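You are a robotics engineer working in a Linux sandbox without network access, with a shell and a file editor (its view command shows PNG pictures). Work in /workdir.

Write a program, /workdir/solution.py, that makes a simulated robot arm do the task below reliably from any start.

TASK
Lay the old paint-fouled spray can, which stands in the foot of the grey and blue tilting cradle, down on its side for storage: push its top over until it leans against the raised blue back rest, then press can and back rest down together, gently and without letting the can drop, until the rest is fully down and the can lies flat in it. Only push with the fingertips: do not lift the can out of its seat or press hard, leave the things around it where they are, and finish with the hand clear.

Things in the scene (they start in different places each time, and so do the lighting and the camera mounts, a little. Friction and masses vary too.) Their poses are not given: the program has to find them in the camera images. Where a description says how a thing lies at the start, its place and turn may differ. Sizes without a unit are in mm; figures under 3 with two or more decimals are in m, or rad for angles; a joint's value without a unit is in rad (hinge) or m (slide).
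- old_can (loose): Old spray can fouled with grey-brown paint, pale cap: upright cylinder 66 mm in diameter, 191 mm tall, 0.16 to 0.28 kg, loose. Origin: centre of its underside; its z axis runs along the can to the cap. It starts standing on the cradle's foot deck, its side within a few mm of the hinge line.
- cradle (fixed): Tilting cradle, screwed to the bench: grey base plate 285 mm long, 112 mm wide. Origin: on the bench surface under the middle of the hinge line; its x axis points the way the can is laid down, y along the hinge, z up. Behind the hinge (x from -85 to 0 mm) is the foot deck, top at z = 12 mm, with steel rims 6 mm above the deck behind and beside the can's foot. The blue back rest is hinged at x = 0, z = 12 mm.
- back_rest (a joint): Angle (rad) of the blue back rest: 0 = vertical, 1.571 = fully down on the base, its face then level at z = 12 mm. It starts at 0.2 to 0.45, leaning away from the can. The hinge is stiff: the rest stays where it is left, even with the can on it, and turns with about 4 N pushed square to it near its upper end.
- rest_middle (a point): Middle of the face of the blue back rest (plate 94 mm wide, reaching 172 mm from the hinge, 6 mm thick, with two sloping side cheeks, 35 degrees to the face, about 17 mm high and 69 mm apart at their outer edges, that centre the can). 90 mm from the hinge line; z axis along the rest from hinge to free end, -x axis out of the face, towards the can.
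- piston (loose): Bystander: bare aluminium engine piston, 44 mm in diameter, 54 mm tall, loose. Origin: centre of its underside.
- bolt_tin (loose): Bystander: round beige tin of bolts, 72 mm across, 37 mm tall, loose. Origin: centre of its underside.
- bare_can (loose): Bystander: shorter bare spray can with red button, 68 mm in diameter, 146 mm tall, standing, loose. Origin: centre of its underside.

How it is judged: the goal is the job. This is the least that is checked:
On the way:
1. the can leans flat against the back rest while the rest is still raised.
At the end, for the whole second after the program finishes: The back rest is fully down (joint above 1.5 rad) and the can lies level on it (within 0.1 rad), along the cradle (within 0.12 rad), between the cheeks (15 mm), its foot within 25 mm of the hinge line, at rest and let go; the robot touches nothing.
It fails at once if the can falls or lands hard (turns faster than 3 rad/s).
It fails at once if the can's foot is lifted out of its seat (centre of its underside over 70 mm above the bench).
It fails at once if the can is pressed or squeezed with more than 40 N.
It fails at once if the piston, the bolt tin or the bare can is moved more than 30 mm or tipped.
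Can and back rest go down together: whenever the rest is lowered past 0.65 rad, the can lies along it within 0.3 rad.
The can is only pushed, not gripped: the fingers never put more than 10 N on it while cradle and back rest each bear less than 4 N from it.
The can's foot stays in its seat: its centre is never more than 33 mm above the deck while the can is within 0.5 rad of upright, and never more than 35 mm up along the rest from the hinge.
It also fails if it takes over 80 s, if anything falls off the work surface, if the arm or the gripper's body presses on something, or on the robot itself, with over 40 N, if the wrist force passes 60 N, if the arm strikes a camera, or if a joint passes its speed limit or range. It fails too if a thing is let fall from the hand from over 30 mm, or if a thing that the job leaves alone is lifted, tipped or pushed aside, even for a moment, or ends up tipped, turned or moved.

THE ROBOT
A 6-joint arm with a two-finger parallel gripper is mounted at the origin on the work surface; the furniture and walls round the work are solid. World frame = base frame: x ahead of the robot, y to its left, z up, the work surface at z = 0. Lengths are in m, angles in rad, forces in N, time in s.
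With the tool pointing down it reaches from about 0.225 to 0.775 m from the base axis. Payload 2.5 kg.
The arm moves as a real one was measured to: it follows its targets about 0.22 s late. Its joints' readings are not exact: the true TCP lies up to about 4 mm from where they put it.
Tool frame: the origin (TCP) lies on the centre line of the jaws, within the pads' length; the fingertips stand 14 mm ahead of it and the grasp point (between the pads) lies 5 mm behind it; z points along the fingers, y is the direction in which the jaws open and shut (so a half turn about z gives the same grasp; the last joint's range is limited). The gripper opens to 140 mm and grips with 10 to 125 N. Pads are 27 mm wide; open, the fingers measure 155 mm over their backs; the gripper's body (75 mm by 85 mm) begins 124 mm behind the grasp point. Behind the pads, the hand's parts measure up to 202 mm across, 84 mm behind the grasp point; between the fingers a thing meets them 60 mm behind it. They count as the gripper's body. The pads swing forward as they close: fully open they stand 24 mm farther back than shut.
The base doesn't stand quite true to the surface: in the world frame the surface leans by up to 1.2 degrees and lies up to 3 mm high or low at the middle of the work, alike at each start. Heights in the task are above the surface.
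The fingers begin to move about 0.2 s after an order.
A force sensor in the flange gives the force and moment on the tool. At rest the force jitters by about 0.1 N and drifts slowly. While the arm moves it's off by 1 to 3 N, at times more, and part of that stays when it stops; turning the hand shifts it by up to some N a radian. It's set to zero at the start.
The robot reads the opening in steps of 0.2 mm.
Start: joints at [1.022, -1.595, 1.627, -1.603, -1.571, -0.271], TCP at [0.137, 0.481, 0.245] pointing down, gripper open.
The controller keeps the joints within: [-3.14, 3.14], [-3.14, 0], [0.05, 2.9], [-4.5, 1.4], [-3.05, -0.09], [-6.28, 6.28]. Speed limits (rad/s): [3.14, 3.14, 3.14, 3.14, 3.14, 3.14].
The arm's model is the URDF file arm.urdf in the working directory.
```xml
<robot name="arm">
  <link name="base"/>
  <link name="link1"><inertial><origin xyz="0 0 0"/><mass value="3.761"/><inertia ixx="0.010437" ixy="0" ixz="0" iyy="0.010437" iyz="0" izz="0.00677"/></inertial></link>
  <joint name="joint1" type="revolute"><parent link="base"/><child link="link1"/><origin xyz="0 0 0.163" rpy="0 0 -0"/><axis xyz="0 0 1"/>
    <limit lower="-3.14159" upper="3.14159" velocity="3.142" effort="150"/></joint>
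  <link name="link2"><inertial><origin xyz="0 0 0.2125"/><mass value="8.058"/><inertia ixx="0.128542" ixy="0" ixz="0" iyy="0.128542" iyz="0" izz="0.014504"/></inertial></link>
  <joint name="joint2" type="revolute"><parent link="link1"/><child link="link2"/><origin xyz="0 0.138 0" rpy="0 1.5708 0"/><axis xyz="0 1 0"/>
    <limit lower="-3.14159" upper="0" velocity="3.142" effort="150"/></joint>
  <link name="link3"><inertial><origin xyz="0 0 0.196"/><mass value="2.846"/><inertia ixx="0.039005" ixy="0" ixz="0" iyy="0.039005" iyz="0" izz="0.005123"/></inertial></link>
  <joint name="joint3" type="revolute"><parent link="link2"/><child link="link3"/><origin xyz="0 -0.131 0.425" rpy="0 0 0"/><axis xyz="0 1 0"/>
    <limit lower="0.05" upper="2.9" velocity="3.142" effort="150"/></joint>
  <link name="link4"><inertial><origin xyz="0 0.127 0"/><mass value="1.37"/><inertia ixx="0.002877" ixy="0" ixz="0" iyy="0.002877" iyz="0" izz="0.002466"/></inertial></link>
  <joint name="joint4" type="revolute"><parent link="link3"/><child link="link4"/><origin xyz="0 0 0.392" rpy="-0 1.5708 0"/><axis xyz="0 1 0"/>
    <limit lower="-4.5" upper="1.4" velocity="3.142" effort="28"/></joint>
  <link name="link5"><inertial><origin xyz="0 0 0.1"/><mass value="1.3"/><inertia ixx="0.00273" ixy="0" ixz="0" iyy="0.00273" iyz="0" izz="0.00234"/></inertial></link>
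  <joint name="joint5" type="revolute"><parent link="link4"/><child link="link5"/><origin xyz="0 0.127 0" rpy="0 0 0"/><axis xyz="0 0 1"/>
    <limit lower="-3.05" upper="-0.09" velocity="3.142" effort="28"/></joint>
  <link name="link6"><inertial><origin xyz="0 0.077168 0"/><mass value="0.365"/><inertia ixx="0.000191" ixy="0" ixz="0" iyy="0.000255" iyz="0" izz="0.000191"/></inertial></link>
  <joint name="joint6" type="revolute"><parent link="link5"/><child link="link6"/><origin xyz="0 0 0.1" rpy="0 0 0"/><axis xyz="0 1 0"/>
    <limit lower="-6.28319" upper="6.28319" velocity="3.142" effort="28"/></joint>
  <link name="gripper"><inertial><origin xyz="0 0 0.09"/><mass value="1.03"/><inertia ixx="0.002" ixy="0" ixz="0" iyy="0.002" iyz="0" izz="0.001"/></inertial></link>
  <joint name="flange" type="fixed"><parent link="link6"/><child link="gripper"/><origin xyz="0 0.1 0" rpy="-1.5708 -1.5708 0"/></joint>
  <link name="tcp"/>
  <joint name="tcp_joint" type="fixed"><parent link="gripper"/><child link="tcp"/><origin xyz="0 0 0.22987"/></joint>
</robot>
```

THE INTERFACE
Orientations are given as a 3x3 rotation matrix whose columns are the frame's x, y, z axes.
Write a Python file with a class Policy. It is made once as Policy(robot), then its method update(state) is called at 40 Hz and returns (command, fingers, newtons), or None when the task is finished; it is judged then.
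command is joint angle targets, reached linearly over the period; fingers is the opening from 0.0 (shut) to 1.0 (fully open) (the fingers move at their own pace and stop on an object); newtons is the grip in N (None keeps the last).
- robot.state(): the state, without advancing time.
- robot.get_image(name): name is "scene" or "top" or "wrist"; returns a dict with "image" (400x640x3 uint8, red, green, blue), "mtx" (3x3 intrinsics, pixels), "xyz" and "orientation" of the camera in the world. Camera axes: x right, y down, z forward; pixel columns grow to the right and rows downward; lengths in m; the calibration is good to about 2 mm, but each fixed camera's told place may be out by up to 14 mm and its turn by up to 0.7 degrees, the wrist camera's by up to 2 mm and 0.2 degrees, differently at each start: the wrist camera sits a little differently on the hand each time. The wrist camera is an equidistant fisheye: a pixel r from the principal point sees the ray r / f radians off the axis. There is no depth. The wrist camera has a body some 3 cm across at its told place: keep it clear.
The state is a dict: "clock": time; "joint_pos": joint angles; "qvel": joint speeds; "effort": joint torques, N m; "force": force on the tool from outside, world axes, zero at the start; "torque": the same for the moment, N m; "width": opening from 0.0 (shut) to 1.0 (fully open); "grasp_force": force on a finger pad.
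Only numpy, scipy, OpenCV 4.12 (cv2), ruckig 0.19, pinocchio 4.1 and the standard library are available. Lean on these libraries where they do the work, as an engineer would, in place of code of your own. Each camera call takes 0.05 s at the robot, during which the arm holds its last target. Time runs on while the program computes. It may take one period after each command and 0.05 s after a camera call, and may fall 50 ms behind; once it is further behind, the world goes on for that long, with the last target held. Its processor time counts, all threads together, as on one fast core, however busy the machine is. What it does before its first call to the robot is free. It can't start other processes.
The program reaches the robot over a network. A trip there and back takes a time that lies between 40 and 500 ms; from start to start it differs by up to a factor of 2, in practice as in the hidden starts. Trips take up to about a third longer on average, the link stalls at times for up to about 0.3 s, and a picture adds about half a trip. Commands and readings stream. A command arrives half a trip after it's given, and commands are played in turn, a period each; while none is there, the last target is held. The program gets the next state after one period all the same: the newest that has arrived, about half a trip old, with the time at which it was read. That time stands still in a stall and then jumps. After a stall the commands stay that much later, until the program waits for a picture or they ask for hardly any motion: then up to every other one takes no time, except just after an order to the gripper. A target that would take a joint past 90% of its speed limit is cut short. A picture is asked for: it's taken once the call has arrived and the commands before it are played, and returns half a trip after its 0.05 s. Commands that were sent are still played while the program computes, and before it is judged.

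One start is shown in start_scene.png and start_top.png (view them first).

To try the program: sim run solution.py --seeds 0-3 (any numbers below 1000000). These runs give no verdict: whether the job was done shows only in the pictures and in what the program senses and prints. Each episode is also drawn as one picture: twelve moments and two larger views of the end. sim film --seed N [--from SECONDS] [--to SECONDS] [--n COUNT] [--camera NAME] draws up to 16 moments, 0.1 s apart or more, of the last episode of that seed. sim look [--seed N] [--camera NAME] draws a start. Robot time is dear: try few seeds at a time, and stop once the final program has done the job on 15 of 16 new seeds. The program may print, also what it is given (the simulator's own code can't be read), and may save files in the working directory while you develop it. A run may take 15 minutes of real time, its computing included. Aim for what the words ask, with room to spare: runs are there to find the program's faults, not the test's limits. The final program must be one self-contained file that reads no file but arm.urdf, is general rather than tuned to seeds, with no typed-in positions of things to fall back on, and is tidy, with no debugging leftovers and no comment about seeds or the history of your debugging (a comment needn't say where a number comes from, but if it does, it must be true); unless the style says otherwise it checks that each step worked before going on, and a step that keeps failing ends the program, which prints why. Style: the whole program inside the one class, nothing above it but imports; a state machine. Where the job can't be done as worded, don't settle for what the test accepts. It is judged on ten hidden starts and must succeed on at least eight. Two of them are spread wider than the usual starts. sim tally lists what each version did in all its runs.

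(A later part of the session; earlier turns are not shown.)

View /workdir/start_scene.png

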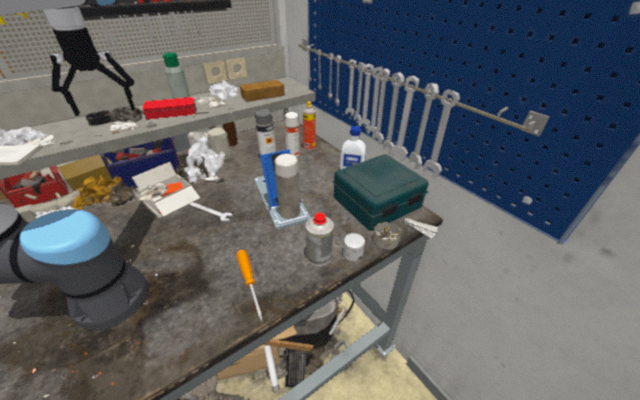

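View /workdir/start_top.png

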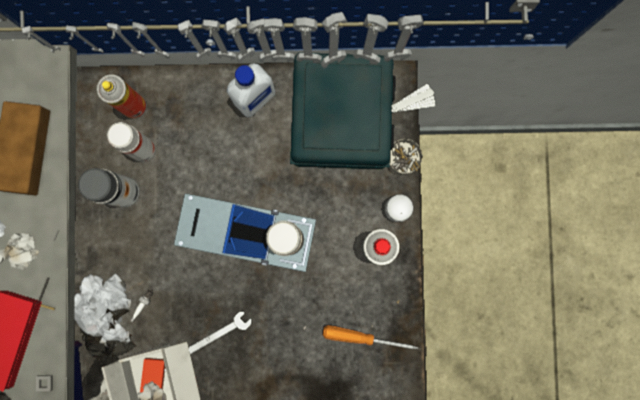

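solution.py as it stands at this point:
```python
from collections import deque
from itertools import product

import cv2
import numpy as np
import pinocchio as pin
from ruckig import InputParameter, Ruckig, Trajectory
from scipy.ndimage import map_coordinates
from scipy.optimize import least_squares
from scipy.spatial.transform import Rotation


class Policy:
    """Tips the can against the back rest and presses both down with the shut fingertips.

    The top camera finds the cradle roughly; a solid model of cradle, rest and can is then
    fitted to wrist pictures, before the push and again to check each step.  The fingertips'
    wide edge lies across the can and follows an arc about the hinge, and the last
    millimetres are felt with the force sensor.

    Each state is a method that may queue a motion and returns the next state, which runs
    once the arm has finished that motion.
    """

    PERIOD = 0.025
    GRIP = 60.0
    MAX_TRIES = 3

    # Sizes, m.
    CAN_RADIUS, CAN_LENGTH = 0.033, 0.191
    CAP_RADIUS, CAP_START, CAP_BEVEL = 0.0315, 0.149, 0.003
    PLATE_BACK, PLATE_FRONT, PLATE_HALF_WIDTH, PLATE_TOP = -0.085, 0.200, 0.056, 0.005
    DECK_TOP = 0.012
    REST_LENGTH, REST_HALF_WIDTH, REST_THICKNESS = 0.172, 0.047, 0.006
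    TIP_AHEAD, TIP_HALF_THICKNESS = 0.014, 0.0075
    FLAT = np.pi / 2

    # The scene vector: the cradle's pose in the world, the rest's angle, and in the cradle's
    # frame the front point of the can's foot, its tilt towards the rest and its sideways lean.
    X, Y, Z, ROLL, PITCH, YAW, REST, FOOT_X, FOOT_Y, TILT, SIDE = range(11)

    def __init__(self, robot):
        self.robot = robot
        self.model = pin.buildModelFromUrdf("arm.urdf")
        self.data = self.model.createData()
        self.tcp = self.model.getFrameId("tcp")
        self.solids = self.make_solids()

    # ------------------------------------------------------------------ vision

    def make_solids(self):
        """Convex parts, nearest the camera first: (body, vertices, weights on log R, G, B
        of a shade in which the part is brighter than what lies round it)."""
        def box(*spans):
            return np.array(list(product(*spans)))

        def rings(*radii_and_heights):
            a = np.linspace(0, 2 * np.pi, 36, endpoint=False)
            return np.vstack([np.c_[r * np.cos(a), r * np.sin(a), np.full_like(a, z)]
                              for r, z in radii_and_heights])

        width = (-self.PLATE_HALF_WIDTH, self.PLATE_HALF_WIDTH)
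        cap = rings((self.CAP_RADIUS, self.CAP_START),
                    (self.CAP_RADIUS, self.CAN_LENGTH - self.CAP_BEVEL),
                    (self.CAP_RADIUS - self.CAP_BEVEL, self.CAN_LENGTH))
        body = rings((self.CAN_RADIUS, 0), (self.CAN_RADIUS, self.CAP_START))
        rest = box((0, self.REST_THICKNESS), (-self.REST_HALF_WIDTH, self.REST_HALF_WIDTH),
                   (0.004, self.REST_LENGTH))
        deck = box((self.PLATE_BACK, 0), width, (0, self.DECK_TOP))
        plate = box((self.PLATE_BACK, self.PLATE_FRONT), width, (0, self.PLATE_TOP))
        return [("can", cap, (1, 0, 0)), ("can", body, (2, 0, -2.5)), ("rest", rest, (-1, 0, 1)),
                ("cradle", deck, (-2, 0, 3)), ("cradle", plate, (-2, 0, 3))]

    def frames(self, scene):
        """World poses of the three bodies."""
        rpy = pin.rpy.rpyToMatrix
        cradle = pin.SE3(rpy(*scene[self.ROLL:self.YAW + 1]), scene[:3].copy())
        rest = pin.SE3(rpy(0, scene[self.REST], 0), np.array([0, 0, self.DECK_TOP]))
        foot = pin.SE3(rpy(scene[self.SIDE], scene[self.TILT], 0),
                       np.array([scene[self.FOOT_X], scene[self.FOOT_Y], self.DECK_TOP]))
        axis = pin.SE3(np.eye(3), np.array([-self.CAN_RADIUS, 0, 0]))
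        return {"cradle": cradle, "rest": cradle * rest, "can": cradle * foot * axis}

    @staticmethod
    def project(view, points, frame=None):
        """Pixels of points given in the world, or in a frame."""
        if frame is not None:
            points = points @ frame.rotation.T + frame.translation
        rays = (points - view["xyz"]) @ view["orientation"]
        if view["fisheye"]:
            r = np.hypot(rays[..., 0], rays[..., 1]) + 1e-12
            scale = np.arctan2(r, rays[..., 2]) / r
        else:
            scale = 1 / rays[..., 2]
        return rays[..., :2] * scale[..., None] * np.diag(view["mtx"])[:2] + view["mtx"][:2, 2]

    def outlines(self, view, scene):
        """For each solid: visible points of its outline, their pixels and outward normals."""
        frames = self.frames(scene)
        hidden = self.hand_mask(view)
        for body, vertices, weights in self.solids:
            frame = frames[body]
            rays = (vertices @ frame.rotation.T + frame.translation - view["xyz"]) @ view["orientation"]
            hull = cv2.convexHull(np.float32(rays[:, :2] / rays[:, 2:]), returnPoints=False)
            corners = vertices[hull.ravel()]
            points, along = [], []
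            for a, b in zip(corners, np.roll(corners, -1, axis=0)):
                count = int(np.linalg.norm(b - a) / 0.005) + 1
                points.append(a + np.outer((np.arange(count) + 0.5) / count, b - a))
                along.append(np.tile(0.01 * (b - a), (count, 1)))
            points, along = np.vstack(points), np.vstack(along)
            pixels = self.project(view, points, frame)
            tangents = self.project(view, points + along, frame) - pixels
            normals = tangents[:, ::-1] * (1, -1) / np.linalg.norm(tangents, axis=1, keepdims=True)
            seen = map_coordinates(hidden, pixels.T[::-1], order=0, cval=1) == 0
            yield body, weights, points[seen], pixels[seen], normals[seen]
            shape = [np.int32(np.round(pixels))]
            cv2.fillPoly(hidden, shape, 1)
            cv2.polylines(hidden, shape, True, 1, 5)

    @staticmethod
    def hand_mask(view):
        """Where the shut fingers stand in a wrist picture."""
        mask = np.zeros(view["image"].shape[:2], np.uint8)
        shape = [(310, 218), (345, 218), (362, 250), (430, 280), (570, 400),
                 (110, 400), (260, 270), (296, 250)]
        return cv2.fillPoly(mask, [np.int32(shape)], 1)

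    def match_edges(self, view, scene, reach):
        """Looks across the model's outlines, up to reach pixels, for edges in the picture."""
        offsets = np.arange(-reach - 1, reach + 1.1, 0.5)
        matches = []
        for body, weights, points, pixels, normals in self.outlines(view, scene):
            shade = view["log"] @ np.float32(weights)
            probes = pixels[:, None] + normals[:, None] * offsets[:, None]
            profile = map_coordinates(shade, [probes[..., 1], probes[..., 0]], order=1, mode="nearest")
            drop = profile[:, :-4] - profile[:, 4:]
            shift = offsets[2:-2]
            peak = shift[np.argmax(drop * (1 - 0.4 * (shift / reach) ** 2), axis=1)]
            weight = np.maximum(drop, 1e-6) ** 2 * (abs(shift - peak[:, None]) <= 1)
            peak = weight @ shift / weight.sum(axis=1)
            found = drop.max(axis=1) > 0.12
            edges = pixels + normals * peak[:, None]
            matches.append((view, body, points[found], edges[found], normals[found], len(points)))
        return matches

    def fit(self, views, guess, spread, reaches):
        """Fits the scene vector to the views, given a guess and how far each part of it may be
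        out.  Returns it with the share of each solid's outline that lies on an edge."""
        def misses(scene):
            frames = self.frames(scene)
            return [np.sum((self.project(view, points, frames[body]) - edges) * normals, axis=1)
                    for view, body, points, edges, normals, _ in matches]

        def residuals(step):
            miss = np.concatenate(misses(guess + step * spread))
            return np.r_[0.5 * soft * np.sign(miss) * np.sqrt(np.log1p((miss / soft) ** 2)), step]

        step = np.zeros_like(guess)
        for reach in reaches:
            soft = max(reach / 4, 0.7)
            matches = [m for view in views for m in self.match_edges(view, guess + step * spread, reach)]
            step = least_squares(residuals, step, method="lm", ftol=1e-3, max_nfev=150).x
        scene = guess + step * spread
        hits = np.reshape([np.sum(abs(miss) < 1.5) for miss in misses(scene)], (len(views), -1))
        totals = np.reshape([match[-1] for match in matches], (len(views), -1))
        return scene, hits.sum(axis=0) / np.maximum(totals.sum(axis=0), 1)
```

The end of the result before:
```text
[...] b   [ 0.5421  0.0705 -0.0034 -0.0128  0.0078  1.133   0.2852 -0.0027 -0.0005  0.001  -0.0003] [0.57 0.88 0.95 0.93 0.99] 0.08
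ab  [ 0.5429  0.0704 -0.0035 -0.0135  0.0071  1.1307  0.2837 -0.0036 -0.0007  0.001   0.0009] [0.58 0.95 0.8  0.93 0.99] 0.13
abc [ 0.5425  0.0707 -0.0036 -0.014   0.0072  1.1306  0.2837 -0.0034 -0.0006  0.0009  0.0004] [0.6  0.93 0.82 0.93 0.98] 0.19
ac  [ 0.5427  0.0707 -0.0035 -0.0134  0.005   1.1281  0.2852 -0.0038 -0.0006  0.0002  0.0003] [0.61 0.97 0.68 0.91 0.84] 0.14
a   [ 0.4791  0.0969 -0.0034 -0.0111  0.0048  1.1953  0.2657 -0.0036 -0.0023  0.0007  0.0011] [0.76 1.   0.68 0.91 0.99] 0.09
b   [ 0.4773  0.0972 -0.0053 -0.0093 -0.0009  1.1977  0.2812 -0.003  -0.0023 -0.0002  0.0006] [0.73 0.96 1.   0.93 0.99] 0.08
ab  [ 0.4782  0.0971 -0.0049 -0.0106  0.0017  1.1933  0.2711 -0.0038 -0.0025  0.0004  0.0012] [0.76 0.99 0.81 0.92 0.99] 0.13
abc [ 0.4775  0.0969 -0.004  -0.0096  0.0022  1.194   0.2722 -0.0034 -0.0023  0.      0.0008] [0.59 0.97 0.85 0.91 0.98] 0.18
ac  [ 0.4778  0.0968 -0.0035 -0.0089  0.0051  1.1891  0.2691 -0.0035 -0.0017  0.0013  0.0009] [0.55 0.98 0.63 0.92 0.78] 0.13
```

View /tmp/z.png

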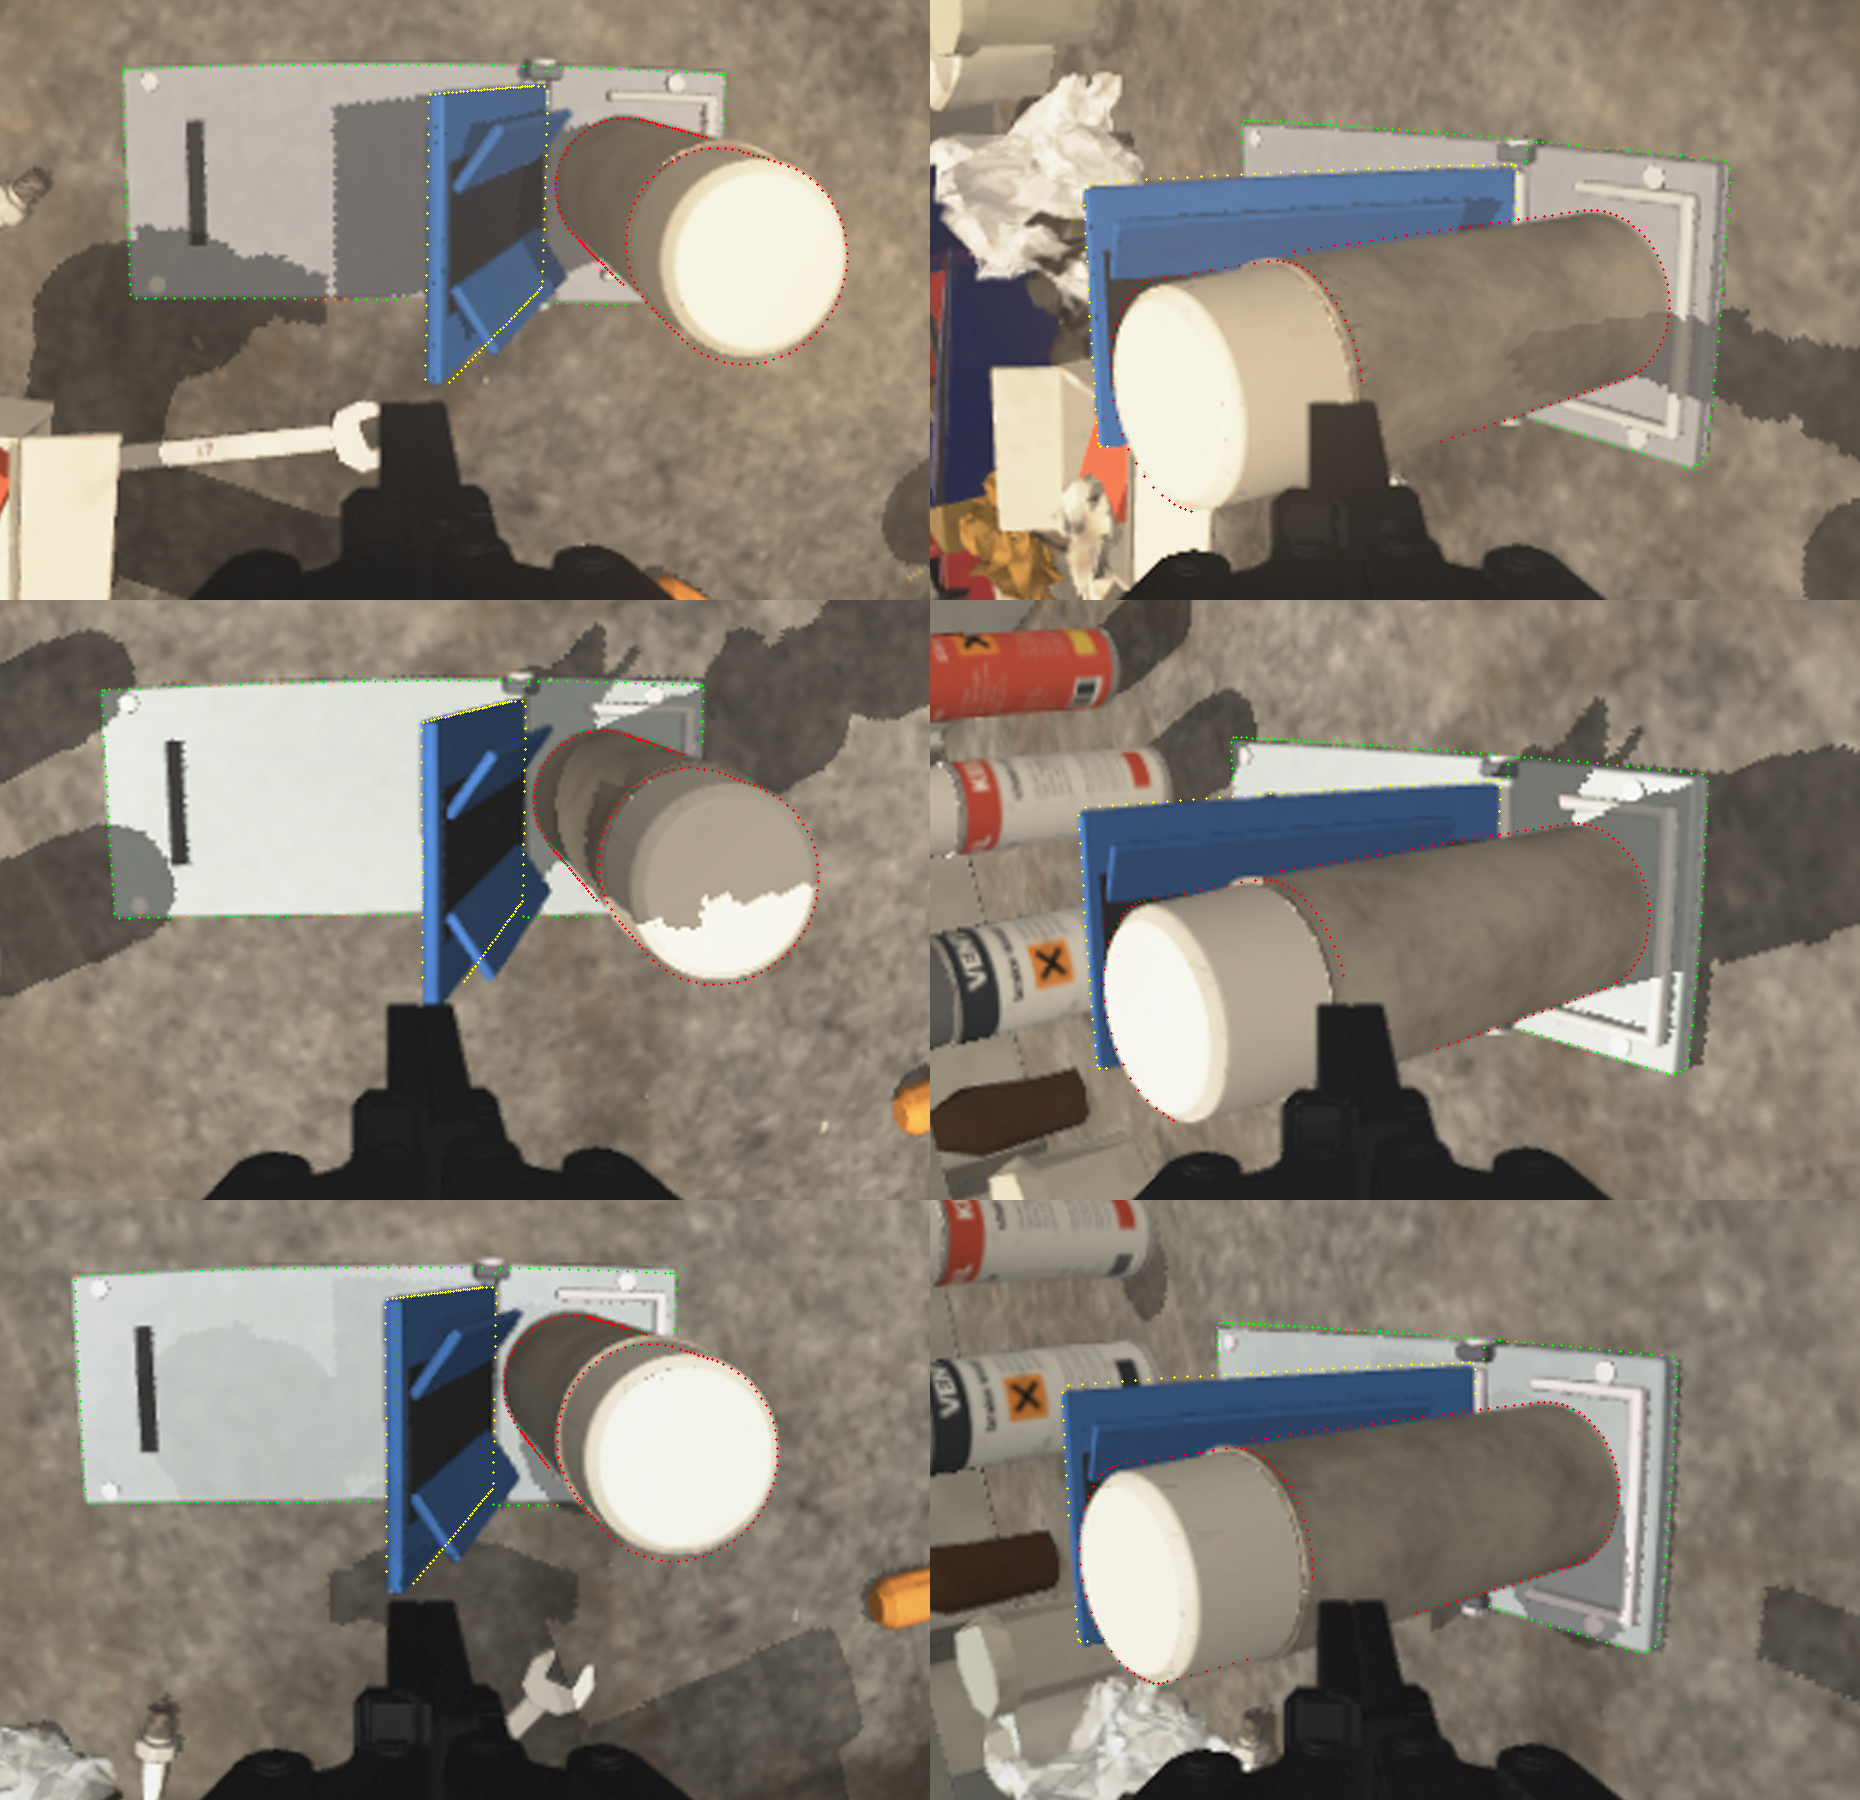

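```bash
cd /workdir; python3 - <<'E'
s=open('solution.py').read()
s=s.replace("0.0315, 0.149, 0.003","0.0305, 0.151, 0.003")
s=s.replace('''    GRIP = 60.0
    MAX_TRIES = 3
''','''    GRIP = 60.0
    MAX_TRIES = 3
    ARRIVAL_TIME = 4.0
''')
s=s.replace('''    # The scene vector''','''    # The push, as it changes from the upright can to the flat one.
    PUSH_HEIGHT = (0.140, 0.135)    # of the fingertips along the can, m
    HAND_LEAN = (0.87, 0.44)        # from the vertical, rad
    STANDOFF = 0.10                 # tilt by which the fingertips start short of the can, rad
    TIP_SPEED, PRESS_SPEED, CREEP_SPEED = 0.13, 0.16, 0.02      # rad/s
    CREEP_ZONE = 0.05               # either side of the expected stop, rad
    CREEP_LEAD = 0.001              # most that the target may run ahead of the hand, m
    STOP_FORCE = 5.0                # rise that marks the rest's stop, N
    FORCE_LIMIT = 25.0

    # The scene vector''')
s=s.replace('''        self.solids = self.make_solids()
''','''        self.solids = self.make_solids()
        self.state = self.find_cradle
        self.reading = None
        self.target = None
        self.path = deque()
        self.waited = 0.0
        self.tries = Counter()
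        self.forces = deque(maxlen=40)
        self.free_force = None      # the sensor's reading with no load, while pushing
        self.load = None            # upward force while the rest is still turning
        self.scene = None
        self.views = []
        self.tilt = 0.0             # tilt of the can that the fingertips are sent to
        self.failure = None

    def update(self, state):
        self.reading = state
        self.forces.append(np.array(state["force"]))
        if self.target is None:
            self.target = np.array(state["joint_pos"])
        if self.overloaded():
            self.path.clear()
            self.target = np.array(state["joint_pos"])
            self.state = self.give_up(f"the fingertips met more than {self.FORCE_LIMIT:.0f} N")
        if not self.path:
            self.waited += self.PERIOD
            if self.state == self.feel_for_stop or self.arrived():
                self.state = self.state()
            elif self.waited > self.ARRIVAL_TIME:
                self.state = self.give_up("the arm did not reach its target")
        if self.state is None:
            return None
        if self.path:
            self.target = self.path.popleft()
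            self.waited = 0.0
        return self.target, 0.0, self.GRIP

    # ------------------------------------------------------------------ states

    def find_cradle(self):
        score, (x, y, yaw) = self.search_top_view(self.picture("top"))
        if score < 0.03:
            return self.retry(self.find_cradle, "no cradle with a standing can in the top picture")
        self.scene = np.array([x, y, 0, 0, 0, yaw, 0.33, -0.003, 0, 0, 0])
        self.views = []
        raised = self.forward(self.target)
        raised.translation[2] = max(raised.translation[2], 0.34)
        self.move_straight(raised, 0.25)
        self.move_joints(self.hand_pose((0.05, 0.035, 0.29), 0.0))
        return self.look_from_above

    def look_from_above(self):
        self.views.append(self.picture("wrist"))
        self.move_straight(self.oblique_pose(), 0.2)
        return self.measure

    def measure(self):
        self.views.append(self.picture("wrist"))
        spread = np.array([0.02, 0.02, 0.004, 0.012, 0.012, 0.06, 0.1, 0.003, 0.004, 0.003, 0.003])
        scene, sure = self.fit(self.views, self.scene, spread, (24, 16, 10, 6, 3, 3))
        if not sure:
            return self.retry(self.find_cradle, "the wrist pictures do not match cradle and can")
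        if self.reading["width"] > 0.03:
            return self.retry(self.find_cradle, "the fingers have not shut")
        self.scene = scene
        print(f"cradle at {scene[:3].round(3)}, rest at {scene[self.REST]:.2f} rad")
        self.approach(0.0)
        return self.tip_can

    def tip_can(self):
        self.free_force = self.mean_force(4)
        self.push_to(self.scene[self.REST] + 0.06, self.TIP_SPEED)
        return self.check_lean

    def check_lean(self):
        scene, sure = self.look_again(self.tilt, self.tilt)
        if sure and abs(scene[self.TILT] - scene[self.REST]) < 0.06:
            print(f"can leans at {scene[self.TILT]:.2f} rad on the rest at {scene[self.REST]:.2f} rad")
            return self.press_down
        self.push_to(self.tilt + 0.03, self.TIP_SPEED)
        return self.retry(self.check_lean, "the can is not seen to lean on the rest")

    def press_down(self):
        self.push_to(self.FLAT - self.CREEP_ZONE, self.PRESS_SPEED)
        return self.note_load

    def note_load(self):
        self.load = self.forces[0][2]
        return self.feel_for_stop

    def feel_for_stop(self):
        """Creeps on, never far ahead of the readings, until the rest meets its stop."""
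        if self.mean_force(2)[2] - self.load > self.STOP_FORCE or self.tilt > self.FLAT + self.CREEP_ZONE:
            return self.let_go()
        if self.waited > self.ARRIVAL_TIME:
            return self.let_go()
        hand = self.forward(self.reading["joint_pos"]).translation
        if hand[2] - self.forward(self.target).translation[2] < self.CREEP_LEAD:
            self.tilt += self.CREEP_SPEED * self.PERIOD
            self.path.append(self.inverse(self.push_pose(self.tilt), self.target))
        return self.feel_for_stop

    def let_go(self):
        self.withdraw()
        self.move_straight(self.oblique_pose(), 0.2)
        return self.check_flat

    def check_flat(self):
        scene, sure = self.look_again(self.FLAT, self.FLAT)
        if not sure:
            return self.retry(self.check_flat, "the can is not seen lying in the cradle")
        rest, tilt = scene[[self.REST, self.TILT]]
        if abs(scene[self.SIDE]) > 0.08 or abs(scene[self.FOOT_X]) > 0.02 or abs(scene[self.FOOT_Y]) > 0.01:
            return self.give_up("the can lies out of its seat")
        if min(rest, tilt) > self.FLAT - 0.04:
            print(f"done: rest at {rest:.2f} rad, can at {tilt:.2f} rad")
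            return None
        return self.retry(self.press_again, f"the rest stays up, at {rest:.2f} rad", tilt)

    def stop(self):
        print(f"giving up: {self.failure}")
        return None

    def retry(self, state, reason):
        self.tries[state] += 1
        if self.tries[state] >= self.MAX_TRIES:
            return self.give_up(reason)
        print(f"trying again: {reason}")
        return state

    def give_up(self, reason):
        """Takes the fingertips off the can, if they are on it, and ends the program."""
        if self.failure is not None:
            return self.stop()
        self.failure = reason
        self.path.clear()
        if self.free_force is not None:
            self.withdraw()
        return self.stop

    # ------------------------------------------------------------------ motion

    def forward(self, joints):
        pin.framesForwardKinematics(self.model, self.data, np.asarray(joints))
        return self.data.oMf[self.tcp].copy()

    def inverse(self, pose, joints):
        for _ in range(60):
            error = pin.log(self.forward(joints).actInv(pose)).vector
            if np.linalg.norm(error) < 1e-6:
                break
            jacobian = pin.computeFrameJacobian(self.model, self.data, joints, self.tcp)
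            step = np.linalg.solve(jacobian, error)
            joints = joints + step * min(1.0, 0.3 / abs(step).max())
        return joints

    def hand_pose(self, position, lean):
        """The hand at a place in the cradle's frame, leaning back over the foot deck, with the
        fingertips' wide edge along the hinge."""
        x, z = np.array([0.0, -1.0, 0.0]), np.array([np.sin(lean), 0.0, -np.cos(lean)])
        return self.frames(self.scene)["cradle"] * pin.SE3(np.c_[x, np.cross(z, x), z], np.array(position))

    def oblique_pose(self):
        return self.hand_pose((-0.06, 0.02, 0.27), 0.5)

    def push_pose(self, tilt):
        """The hand with its fingertips on the can's back when the can is at this tilt."""
        height = np.interp(tilt, (0, self.FLAT), self.PUSH_HEIGHT)
        lean = np.interp(tilt, (0, self.FLAT), self.HAND_LEAN)
        along = np.array([np.sin(tilt), 0, np.cos(tilt)])
        outward = np.array([-np.cos(tilt), 0, np.sin(tilt)])
        offset = 2 * self.CAN_RADIUS + self.TIP_HALF_THICKNESS * abs(np.cos(tilt + lean))
        sideways = np.interp(tilt, (0, 0.5), (self.scene[self.FOOT_Y], 0))
        foot = np.array([self.scene[self.FOOT_X], sideways, self.DECK_TOP])
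        tips = self.hand_pose(foot + height * along + offset * outward, lean)
        return tips * pin.SE3(np.eye(3), np.array([0, 0, -self.TIP_AHEAD]))

    def last_queued(self):
        return self.path[-1] if self.path else self.target

    def timing(self, length, speed):
        """Shares of a way of this length, one per period, for a smooth move from rest to rest."""
        if length < 1e-6:
            return []
        order, trajectory = InputParameter(1), Trajectory(1)
        order.current_position, order.target_position = [0.0], [length]
        order.max_velocity, order.max_acceleration, order.max_jerk = [speed], [2.5 * speed], [15 * speed]
        Ruckig(1).calculate(order, trajectory)
        times = np.linspace(0, trajectory.duration, int(trajectory.duration / self.PERIOD) + 2)[1:]
        return [trajectory.at_time(t)[0][0] / length for t in times]

    def follow(self, pose_at, length, speed):
        for share in self.timing(length, speed):
            self.path.append(self.inverse(pose_at(share), self.last_queued()))

    def move_joints(self, pose):
        start = self.last_queued()
        way = self.inverse(pose, start) - start
        self.path.extend(start + share * way for share in self.timing(abs(way).max(), 0.8))

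    def move_straight(self, pose, speed):
        start = self.forward(self.last_queued())
        way = pose.translation - start.translation
        turn = pin.log3(start.rotation.T @ pose.rotation)
        self.follow(lambda u: pin.SE3(start.rotation @ pin.exp3(u * turn), start.translation + u * way),
                    max(np.linalg.norm(way), 0.3 * np.linalg.norm(turn)), speed)

    def approach(self, tilt):
        """Brings the fingertips from the oblique view to just short of the can."""
        self.tilt = tilt - self.STANDOFF
        ready = self.push_pose(self.tilt)
        self.move_straight(ready * pin.SE3(np.eye(3), np.array([0, 0, -0.06])), 0.2)
        self.move_straight(ready, 0.1)

    def push_to(self, tilt, speed):
        start, self.tilt = self.tilt, tilt
        self.follow(lambda u: self.push_pose(start + u * (tilt - start)), abs(tilt - start), speed)

    def withdraw(self):
        """Backs off square to the can, so as not to drag it."""
        self.free_force = None
        pose = self.forward(self.last_queued())
        outward = np.array([-np.cos(self.tilt), 0, np.sin(self.tilt)])
        pose.translation += 0.05 * self.frames(self.scene)["cradle"].rotation @ outward
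        self.move_straight(pose, 0.08)

    def arrived(self):
        return abs(self.reading["joint_pos"] - self.target).max() < 0.001

    def mean_force(self, count):
        return np.mean(list(self.forces)[-count:], axis=0)

    def overloaded(self):
        return (self.free_force is not None
                and np.linalg.norm(self.mean_force(2) - self.free_force) > self.FORCE_LIMIT)
''')
s=s.replace('''    def make_solids(self):''','''    def picture(self, name):
        view = dict(self.robot.get_image(name), fisheye=name == "wrist")
        view["log"] = cv2.GaussianBlur(np.log(view["image"].astype(np.float32) + 10), (0, 0), 0.7)
        return view

    def search_top_view(self, view):
        """Matches pale plate, pale cap and blue rest, each at its own height, over all places
        within reach and all turns.  Returns the best score with its x, y and yaw."""
        cell = 0.005
        x, y = np.meshgrid(np.arange(0.0, 0.9, cell), np.arange(-0.6, 0.6, cell))

        def plan(shade, height):
            pixels = self.project(view, np.dstack([x, y, np.full_like(x, height)]))
            return cv2.remap(shade, np.float32(pixels), None, cv2.INTER_LINEAR,
                             borderMode=cv2.BORDER_REPLICATE)

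        pale = view["log"].min(axis=2)
        blue = np.clip(view["log"][..., 2] - view["log"][..., :2].max(axis=2), 0, 0.35)
        layers = (plan(pale, self.PLATE_TOP), plan(pale, self.DECK_TOP + self.CAN_LENGTH), plan(blue, 0.1))
        a, b = np.meshgrid(*[np.arange(-44, 45) * cell] * 2)
        in_reach = abs(np.hypot(x, y) - 0.5) < 0.275
        best = (0.0, (0.0, 0.0, 0.0))
        for yaw in np.radians(np.arange(0, 360, 5)):
            u, v = a * np.cos(yaw) + b * np.sin(yaw), b * np.cos(yaw) - a * np.sin(yaw)
            edge = np.max([self.PLATE_BACK - u, u - self.PLATE_FRONT, abs(v) - self.PLATE_HALF_WIDTH], axis=0)
            rim = (abs(edge) < 0.012) & ((u < -0.02) | (u > 0.09))
            radius = np.hypot(u + self.CAN_RADIUS, v)
            strip = (u > 0.005) & (u < 0.04)
            regions = ((rim & (edge < 0), rim & (edge > 0)),
                       (radius < 0.03, abs(radius - 0.04) < 0.006),
                       (strip & (abs(v) < 0.045), strip & (abs(abs(v) - 0.07) < 0.01)))
            score = in_reach
            for layer, (inside, outside) in zip(layers, regions):
                kernel = np.float32(inside / inside.sum() - outside / outside.sum())
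                score = score * np.maximum(cv2.filter2D(layer, -1, kernel), 0)
            k = np.argmax(score)
            best = max(best, (score.flat[k], (x.flat[k], y.flat[k], yaw)))
        return best

    def look_again(self, rest, tilt):
        """Measures rest and can anew in a wrist picture, starting from their expected angles."""
        guess = self.scene.copy()
        guess[[self.REST, self.TILT]] = rest, tilt
        spread = np.array([0.002, 0.002, 0.002, 0.004, 0.004, 0.005, 0.1, 0.005, 0.004, 0.1, 0.02])
        return self.fit([self.picture("wrist")], guess, spread, (14, 10, 6, 3, 3))

    def make_solids(self):''')
s=s.replace("from collections import deque","from collections import Counter, deque").replace("from scipy.spatial.transform import Rotation\n","")
s=s.replace('''        return scene, hits.sum(axis=0) / np.maximum(totals.sum(axis=0), 1)''','''        self.shares = hits.sum(axis=0) / np.maximum(totals.sum(axis=0), 1)
        return scene, self.shares.min() > 0.3''')
open('solution.py','w').write(s)
E
cat > dev/tail.py <<'E'

import pickle, time
_P=Policy
class Policy(_P):
    def __init__(s,r):
        super().__init__(r); s.L=[]; s.F=[]; s.prev=None
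    def fit(s,views,guess,spread,reaches):
        r=super().fit(views,guess,spread,reaches)
        s.F.append(([{k:v[k] for k in v if k!='log'} for v in views],guess,spread,reaches,r[0]))
        print('  fit',np.array2string(r[0],precision=4,suppress_small=True,max_line_width=200),getattr(s,'shares',np.zeros(1)).round(2),r[1]); return r
    def search_top_view(s,v):
        r=super().search_top_view(v); print('  top',round(float(r[0]),3),np.round(r[1],3)); s.top=v; return r
    def update(s,st):
        r=super().update(st)
        n=getattr(s.state,'__name__','end')
        if n!=s.prev: s.T=getattr(s,'T',[])+[f"{n}@{st['clock']:.1f}"]; s.prev=n
        s.L.append((st['clock'],n,s.tilt,np.array(st['force']),s.forward(st['joint_pos']).translation.copy(),s.forward(s.target).translation.copy(),st['width'],st['joint_pos']))
        if r is None:
            print(' ',' '.join(s.T)); f='data/r_%d.pkl'%(time.time()*1000%1e9); print(' ',f)
            pickle.dump((s.L,s.F,s.top),open(f,'wb'))
        return r
E
cat solution.py dev/tail.py > dev/run.py; sim run dev/run.py --seeds 1
```

```text
seed 1: ran (34.64 s, 0.54 s of it while the program computed)
  peaks (forces smoothed over 0.04 s; joint_speed as a share of its limit): {'wrist_N': 11.6, 'joint_speed': 0.25}
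  printed:
      top 0.101 [0.465 0.105 2.007]
      fit [ 0.472   0.0869 -0.0027 -0.0071  0.0082  1.9533  0.3338 -0.0039 -0.0007 -0.0006  0.0006] [0.7  0.96 0.82 0.89 0.99] True
    cradle at [ 0.472  0.087 -0.003], rest at 0.33 rad
      fit [ 0.471   0.0871 -0.0026 -0.0089  0.0078  1.9559  0.3825 -0.0044 -0.0011  0.4248 -0.0094] [0.62 0.92 1.   0.94 0.96] True
    can leans at 0.42 rad on the rest at 0.38 rad
      fit [ 0.471   0.0874 -0.0036 -0.0074  0.0084  1.9561  1.5739 -0.004  -0.0002  1.5747 -0.0025] [0.5  1.   1.   0.91 0.98] True
    done: rest at 1.57 rad, can at 1.57 rad
      look_from_above@0.0 measure@4.4 tip_can@6.9 check_lean@10.5 press_down@15.3 note_load@15.8 feel_for_stop@24.0 check_flat@29.0 end@32.7
      data/r_218216177.pkl
seed 1 drawn, picture: /workdir/pics/film_6_1.png
1 run
```

```bash
cd /workdir; cat > dev/log.py <<'E'
import sys,pickle,numpy as np
np.set_printoptions(precision=1,suppress=True,linewidth=170,floatmode='fixed')
L,F,_=pickle.load(open(sys.argv[1],'rb'))
t0,t1,k=map(float,sys.argv[2:5])
for l in [l for l in L if t0<=l[0]<=t1][::int(k)]: print(f"{l[0]:.2f} {l[1]:14s} {l[2]:.3f}",l[3],l[4]*1e3,(l[5]-l[4])*1e3,round(l[6],3))
E
python3 dev/log.py data/r_218216177.pkl 10 23.9 12;  python3 dev/log.py data/r_218216177.pkl 24 30 4
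```

View /workdir/pics/film_6_1.png

```text
10.01 tip_can        -0.100 [-2.3 -1.3 -2.9] [512.2 -14.0 160.1] [-3.8  9.5 -8.8] 0.0
10.32 tip_can        -0.100 [-2.4 -1.6 -2.7] [508.8  -5.4 152.3] [-0.4  1.0 -0.9] 0.0
10.65 check_lean     0.394 [-2.3 -1.3 -2.5] [508.4  -4.5 151.4] [-0.1  0.3  0.1] 0.0
10.94 check_lean     0.394 [-2.3 -1.4 -2.5] [508.4  -4.5 151.4] [-1.3  3.2  2.1] 0.0
11.22 check_lean     0.394 [-2.2 -1.5 -2.5] [508.2  -4.1 151.6] [-3.2  7.9  4.8] 0.0
11.55 check_lean     0.394 [-2.2 -1.5 -2.8] [506.9  -0.7 153.7] [-4.0  9.8  5.5] 0.0
11.85 check_lean     0.394 [-2.5 -1.9 -2.7] [504.9   4.2 156.6] [-4.2 10.3  5.2] 0.0
12.14 check_lean     0.394 [-2.4 -1.6 -3.5] [502.8   9.2 159.3] [-4.4 10.6  4.9] -0.0
12.44 check_lean     0.394 [-2.2 -2.1 -2.8] [500.6  14.5 161.9] [-4.5 10.8  4.4] -0.0
12.73 check_lean     0.394 [-2.5 -1.9 -2.7] [498.4  19.8 164.1] [-4.6 11.1  4.0] -0.0
13.04 check_lean     0.394 [-2.4 -1.7 -2.8] [496.0  25.5 166.3] [-4.6 11.1  3.5] -0.0
13.33 check_lean     0.394 [-2.1 -1.5 -2.9] [493.8  30.9 168.1] [-4.7 11.3  3.0] -0.0
13.61 check_lean     0.394 [-2.1 -1.8 -3.0] [491.7  36.1 169.6] [-4.9 11.9  2.7] -0.0
13.89 check_lean     0.394 [-2.4 -1.8 -3.2] [489.4  41.4 171.0] [-5.1 12.3  2.2] -0.0
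14.25 check_lean     0.394 [-2.4 -1.7 -2.2] [486.6  48.2 172.3] [-4.6 11.2  1.5] -0.0
14.53 check_lean     0.394 [-2.7 -1.3 -2.9] [484.4  53.5 173.2] [-4.5 10.8  1.1] 0.0
14.83 check_lean     0.394 [-2.2 -1.9 -2.7] [482.0  59.4 173.8] [-2.5  6.1  0.4] -0.0
15.12 check_lean     0.394 [-1.9 -4.7 -2.2] [480.3  63.6 174.1] [-0.8  2.0  0.1] -0.0
15.90 note_load      1.521 [-1.3 -4.6 -2.3] [479.6  65.2 174.2] [-0.1  0.3  0.0] -0.0
16.20 note_load      1.521 [-1.7 -4.6 -2.6] [479.6  65.2 174.2] [-1.2  2.9  0.1] -0.0
16.43 note_load      1.521 [-1.3 -4.9 -2.5] [479.5  65.4 174.2] [-3.9  9.4  0.2] -0.0
16.80 note_load      1.521 [-1.5 -4.7 -2.0] [477.8  69.5 174.4] [-5.1 12.4 -0.3] -0.0
17.11 note_load      1.521 [-1.5 -4.3 -1.1] [475.0  76.4 174.3] [-5.2 12.6 -1.0] -0.0
17.42 note_load      1.521 [-1.6 -4.1 -0.7] [472.1  83.7 173.9] [-5.1 12.4 -1.7] -0.0
17.68 note_load      1.521 [-1.9 -3.8 -0.2] [469.6  90.0 173.3] [-5.3 13.0 -2.4] -0.0
17.99 note_load      1.521 [-1.7 -3.6  0.4] [466.8  96.8 172.2] [-5.4 13.1 -3.2] -0.0
18.27 note_load      1.521 [-1.3 -3.3  1.0] [464.3 103.3 170.9] [-5.5 13.4 -4.0] 0.0
18.59 note_load      1.521 [-1.9 -2.9  1.1] [461.6 109.9 169.1] [-5.5 13.4 -4.8] 0.0
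18.87 note_load      1.521 [-1.8 -3.0  2.1] [459.2 116.1 167.2] [-5.7 13.8 -5.7] 0.0
19.21 note_load      1.521 [-2.2 -2.5  1.9] [456.1 123.7 164.4] [-5.2 12.5 -6.1] 0.0
19.51 note_load      1.521 [-2.1 -1.9  2.7] [453.5 130.3 161.6] [-5.0 12.2 -6.7] 0.0
19.79 note_load      1.521 [-2.0 -2.4  1.6] [451.1 136.3 158.6] [-5.0 12.1 -7.4] 0.0
20.07 note_load      1.521 [-2.8 -1.9  2.1] [448.8 142.2 155.3] [-4.9 11.8 -7.7] 0.0
20.37 note_load      1.521 [-2.1 -2.1  1.4] [446.5 147.9 151.7] [-4.7 11.5 -8.1] -0.0
20.66 note_load      1.521 [-2.4 -2.4  1.6] [444.3 153.5 148.2] [-4.6 11.3 -8.7] -0.0
21.01 note_load      1.521 [-2.3 -1.2  1.7] [441.7 159.8 143.6] [-4.1 10.0 -8.6] -0.0
21.26 note_load      1.521 [-2.4 -1.2  1.2] [440.0 164.3 140.1] [-4.3 10.5 -9.8] -0.0
21.61 note_load      1.521 [-2.7 -1.5  1.8] [437.6 170.2 135.0] [-3.8  9.2 -9.5] -0.0
21.90 note_load      1.521 [-2.8 -1.3  1.6] [435.8 174.9 130.4] [ -3.7   8.9 -10.0] -0.0
22.21 note_load      1.521 [-2.3 -1.1  1.2] [433.9 179.8 125.3] [ -3.4   8.4 -10.3] -0.0
22.51 note_load      1.521 [-2.6 -1.1  1.5] [432.1 184.2 120.2] [ -3.3   7.9 -10.7] -0.0
22.76 note_load      1.521 [-2.3 -1.2  1.5] [430.7 187.8 115.8] [ -3.3   8.1 -12.0] -0.0
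23.11 note_load      1.521 [-2.7 -0.5  1.0] [428.9 192.5 109.3] [ -2.7   6.7 -10.9] -0.0
23.40 note_load      1.521 [-2.5 -0.8  1.0] [427.4 196.1 103.7] [-1.7  4.0 -7.2] -0.0
23.68 note_load      1.521 [-2.4 -0.8  0.5] [426.3 199.0  98.9] [-0.6  1.1 -2.4] -0.0
24.02 feel_for_stop  1.521 [-2.3 -0.5  0.6] [425.8 200.2  96.9] [-0.1 -0.0 -0.3] -0.0
24.10 feel_for_stop  1.523 [-2.6 -1.0  0.9] [425.8 200.2  96.8] [-0.2  0.1 -0.5] -0.0
24.22 feel_for_stop  1.525 [-2.5 -0.3  0.8] [425.8 200.3  96.7] [-0.2  0.2 -0.7] -0.0
24.33 feel_for_stop  1.527 [-2.5 -0.5  0.8] [425.8 200.3  96.7] [-0.3  0.3 -0.9] -0.0
24.43 feel_for_stop  1.528 [-2.4 -0.6  0.7] [425.8 200.3  96.7] [-0.3  0.4 -1.0] -0.0
24.52 feel_for_stop  1.528 [-2.3 -0.5  0.6] [425.8 200.3  96.6] [-0.3  0.3 -1.0] -0.0
24.63 feel_for_stop  1.530 [-2.3 -0.5  1.0] [425.8 200.4  96.4] [-0.3  0.3 -1.0] -0.0
24.73 feel_for_stop  1.531 [-2.2 -0.4  0.8] [425.7 200.5  96.2] [-0.3  0.3 -1.0] -0.0
24.80 feel_for_stop  1.533 [-2.5 -0.5  0.7] [425.7 200.6  96.1] [-0.3  0.4 -1.0] -0.0
24.92 feel_for_stop  1.534 [-2.5 -0.5  1.0] [425.6 200.7  95.9] [-0.3  0.3 -1.0] -0.0
25.03 feel_for_stop  1.535 [-2.3 -0.6  0.9] [425.6 200.8  95.8] [-0.3  0.3 -1.0] -0.0
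25.12 feel_for_stop  1.536 [-2.5 -0.5  0.9] [425.6 200.9  95.6] [-0.3  0.3 -1.0] -0.0
25.22 feel_for_stop  1.538 [-2.3 -0.3  0.9] [425.6 201.0  95.5] [-0.3  0.4 -1.1] -0.0
25.32 feel_for_stop  1.539 [-2.1 -0.4  1.1] [425.5 201.1  95.3] [-0.3  0.4 -1.0] -0.0
25.37 feel_for_stop  1.540 [-2.5 -0.6  0.9] [425.5 201.1  95.2] [-0.3  0.3 -1.0] -0.0
25.53 feel_for_stop  1.541 [-2.1 -0.5  0.8] [425.4 201.2  94.9] [-0.3  0.3 -1.0] -0.0
25.64 feel_for_stop  1.543 [-2.2 -0.7  0.9] [425.4 201.3  94.7] [-0.3  0.3 -1.0] -0.0
25.72 feel_for_stop  1.544 [-2.3 -0.3  0.7] [425.4 201.4  94.6] [-0.3  0.3 -1.0] -0.0
25.83 feel_for_stop  1.546 [-2.3 -0.6  1.1] [425.3 201.5  94.4] [-0.3  0.3 -1.1] -0.0
25.93 feel_for_stop  1.547 [-2.4 -0.2  1.2] [425.3 201.6  94.3] [-0.3  0.3 -1.0] -0.0
26.01 feel_for_stop  1.547 [-2.3 -0.3  0.8] [425.3 201.6  94.2] [-0.3  0.3 -1.0] -0.0
26.12 feel_for_stop  1.549 [-2.3 -0.3  0.8] [425.3 201.7  94.0] [-0.3  0.3 -1.1] -0.0
26.24 feel_for_stop  1.551 [-2.2 -0.6  0.7] [425.2 201.9  93.7] [-0.3  0.3 -1.0] -0.0
26.33 feel_for_stop  1.552 [-2.1 -0.6  0.9] [425.2 201.9  93.6] [-0.3  0.3 -1.0] -0.0
26.40 feel_for_stop  1.553 [-2.2 -0.5  0.7] [425.1 202.0  93.5] [-0.3  0.3 -1.0] -0.0
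26.50 feel_for_stop  1.554 [-2.5 -0.5  0.6] [425.1 202.1  93.4] [-0.3  0.3 -1.1] -0.0
26.61 feel_for_stop  1.556 [-2.5 -0.7  0.5] [425.1 202.2  93.1] [-0.3  0.3 -1.0] -0.0
26.70 feel_for_stop  1.557 [-2.4 -0.6  0.8] [425.0 202.3  93.0] [-0.3  0.3 -1.1] -0.0
26.80 feel_for_stop  1.558 [-2.6 -0.9  1.0] [425.0 202.4  92.8] [-0.3  0.3 -1.0] -0.0
26.80 feel_for_stop  1.558 [-2.6 -0.9  1.0] [425.0 202.4  92.8] [-0.3  0.3 -1.0] -0.0
27.02 feel_for_stop  1.560 [-2.3 -0.6  0.7] [424.9 202.5  92.5] [-0.2  0.3 -0.9] -0.0
27.13 feel_for_stop  1.562 [-2.3 -0.7  0.9] [424.9 202.6  92.3] [-0.3  0.3 -1.0] -0.0
27.23 feel_for_stop  1.563 [-2.2 -0.8  0.9] [424.9 202.7  92.2] [-0.3  0.3 -1.0] -0.0
27.31 feel_for_stop  1.563 [-2.4 -0.8  0.6] [424.9 202.7  92.1] [-0.3  0.3 -1.0] -0.0
27.43 feel_for_stop  1.565 [-2.3 -0.4  0.9] [424.8 202.8  92.0] [-0.3  0.3 -1.0] -0.0
27.51 feel_for_stop  1.566 [-2.3 -0.6  1.0] [424.8 202.9  91.9] [-0.3  0.3 -1.0] -0.0
27.61 feel_for_stop  1.567 [-2.3 -0.5  0.9] [424.8 203.0  91.7] [-0.3  0.3 -1.0] -0.0
27.73 feel_for_stop  1.569 [-2.5 -0.4  0.7] [424.7 203.1  91.5] [-0.3  0.3 -1.0] -0.0
27.83 feel_for_stop  1.570 [-2.3 -0.4  1.0] [424.7 203.1  91.3] [-0.3  0.3 -1.0] -0.0
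27.93 feel_for_stop  1.571 [-2.4 -0.2  0.9] [424.7 203.2  91.2] [-0.3  0.3 -1.0] -0.0
27.99 feel_for_stop  1.572 [-2.4 -0.3  1.0] [424.7 203.2  91.1] [-0.3  0.3 -1.1] -0.0
28.07 feel_for_stop  1.573 [-2.5 -0.5  1.1] [424.6 203.3  91.0] [-0.3  0.3 -1.1] -0.0
28.23 feel_for_stop  1.574 [-2.3 -0.6  0.9] [424.6 203.4  90.7] [-0.2  0.3 -0.9] -0.0
28.32 feel_for_stop  1.576 [-2.1 -0.7  0.9] [424.5 203.5  90.5] [-0.2  0.3 -1.0] -0.0
28.35 feel_for_stop  1.577 [-2.2 -0.5  0.9] [424.5 203.6  90.5] [-0.3  0.3 -1.1] -0.0
28.52 feel_for_stop  1.578 [-2.4 -0.5  1.0] [424.5 203.7  90.2] [-0.3  0.3 -1.0] -0.0
28.62 feel_for_stop  1.579 [-2.3 -0.7  1.7] [424.5 203.7  90.1] [-0.3  0.3 -1.0] -0.0
28.73 feel_for_stop  1.580 [-2.5 -1.3  3.1] [424.5 203.8  90.0] [-0.3  0.3 -1.1] -0.0
28.82 feel_for_stop  1.581 [-2.2 -1.8  4.3] [424.6 203.9  89.9] [-0.4  0.2 -1.0] -0.0
28.93 feel_for_stop  1.581 [-2.2 -2.0  5.3] [424.6 203.9  89.8] [-0.5  0.2 -1.0] -0.0
29.01 feel_for_stop  1.582 [-1.9 -2.1  6.3] [424.7 204.0  89.8] [-0.5  0.2 -1.0] -0.0
29.12 check_flat     1.582 [-1.9 -2.5  7.4] [424.7 204.0  89.7] [-0.6  0.1 -0.7] -0.0
29.23 check_flat     1.582 [-1.8 -3.3  8.6] [424.8 204.1  89.6] [-0.6  0.1  0.7] -0.0
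29.27 check_flat     1.582 [-2.0 -3.0  9.1] [424.8 204.1  89.6] [-0.7  0.1  4.0] -0.0
29.38 check_flat     1.582 [-2.1 -3.2  9.9] [424.8 204.1  89.5] [-0.8  0.2  9.3] -0.0
29.53 check_flat     1.582 [-1.6 -3.4  9.2] [424.8 204.2  89.5] [-0.9  0.3 16.3] -0.0
29.62 check_flat     1.582 [-1.8 -2.9  5.3] [424.7 204.2  89.8] [-0.9  0.4 24.0] -0.0
29.72 check_flat     1.582 [-1.9 -2.3  0.7] [424.4 204.1  90.2] [-0.7  0.5 31.4] -0.0
29.82 check_flat     1.582 [-2.6 -1.3 -2.0] [424.1 204.2  91.7] [-0.5  0.6 37.0] 0.0
29.92 check_flat     1.582 [-2.5 -1.7 -1.5] [424.0 204.3  95.0] [-0.5  0.6 38.9] -0.0
```

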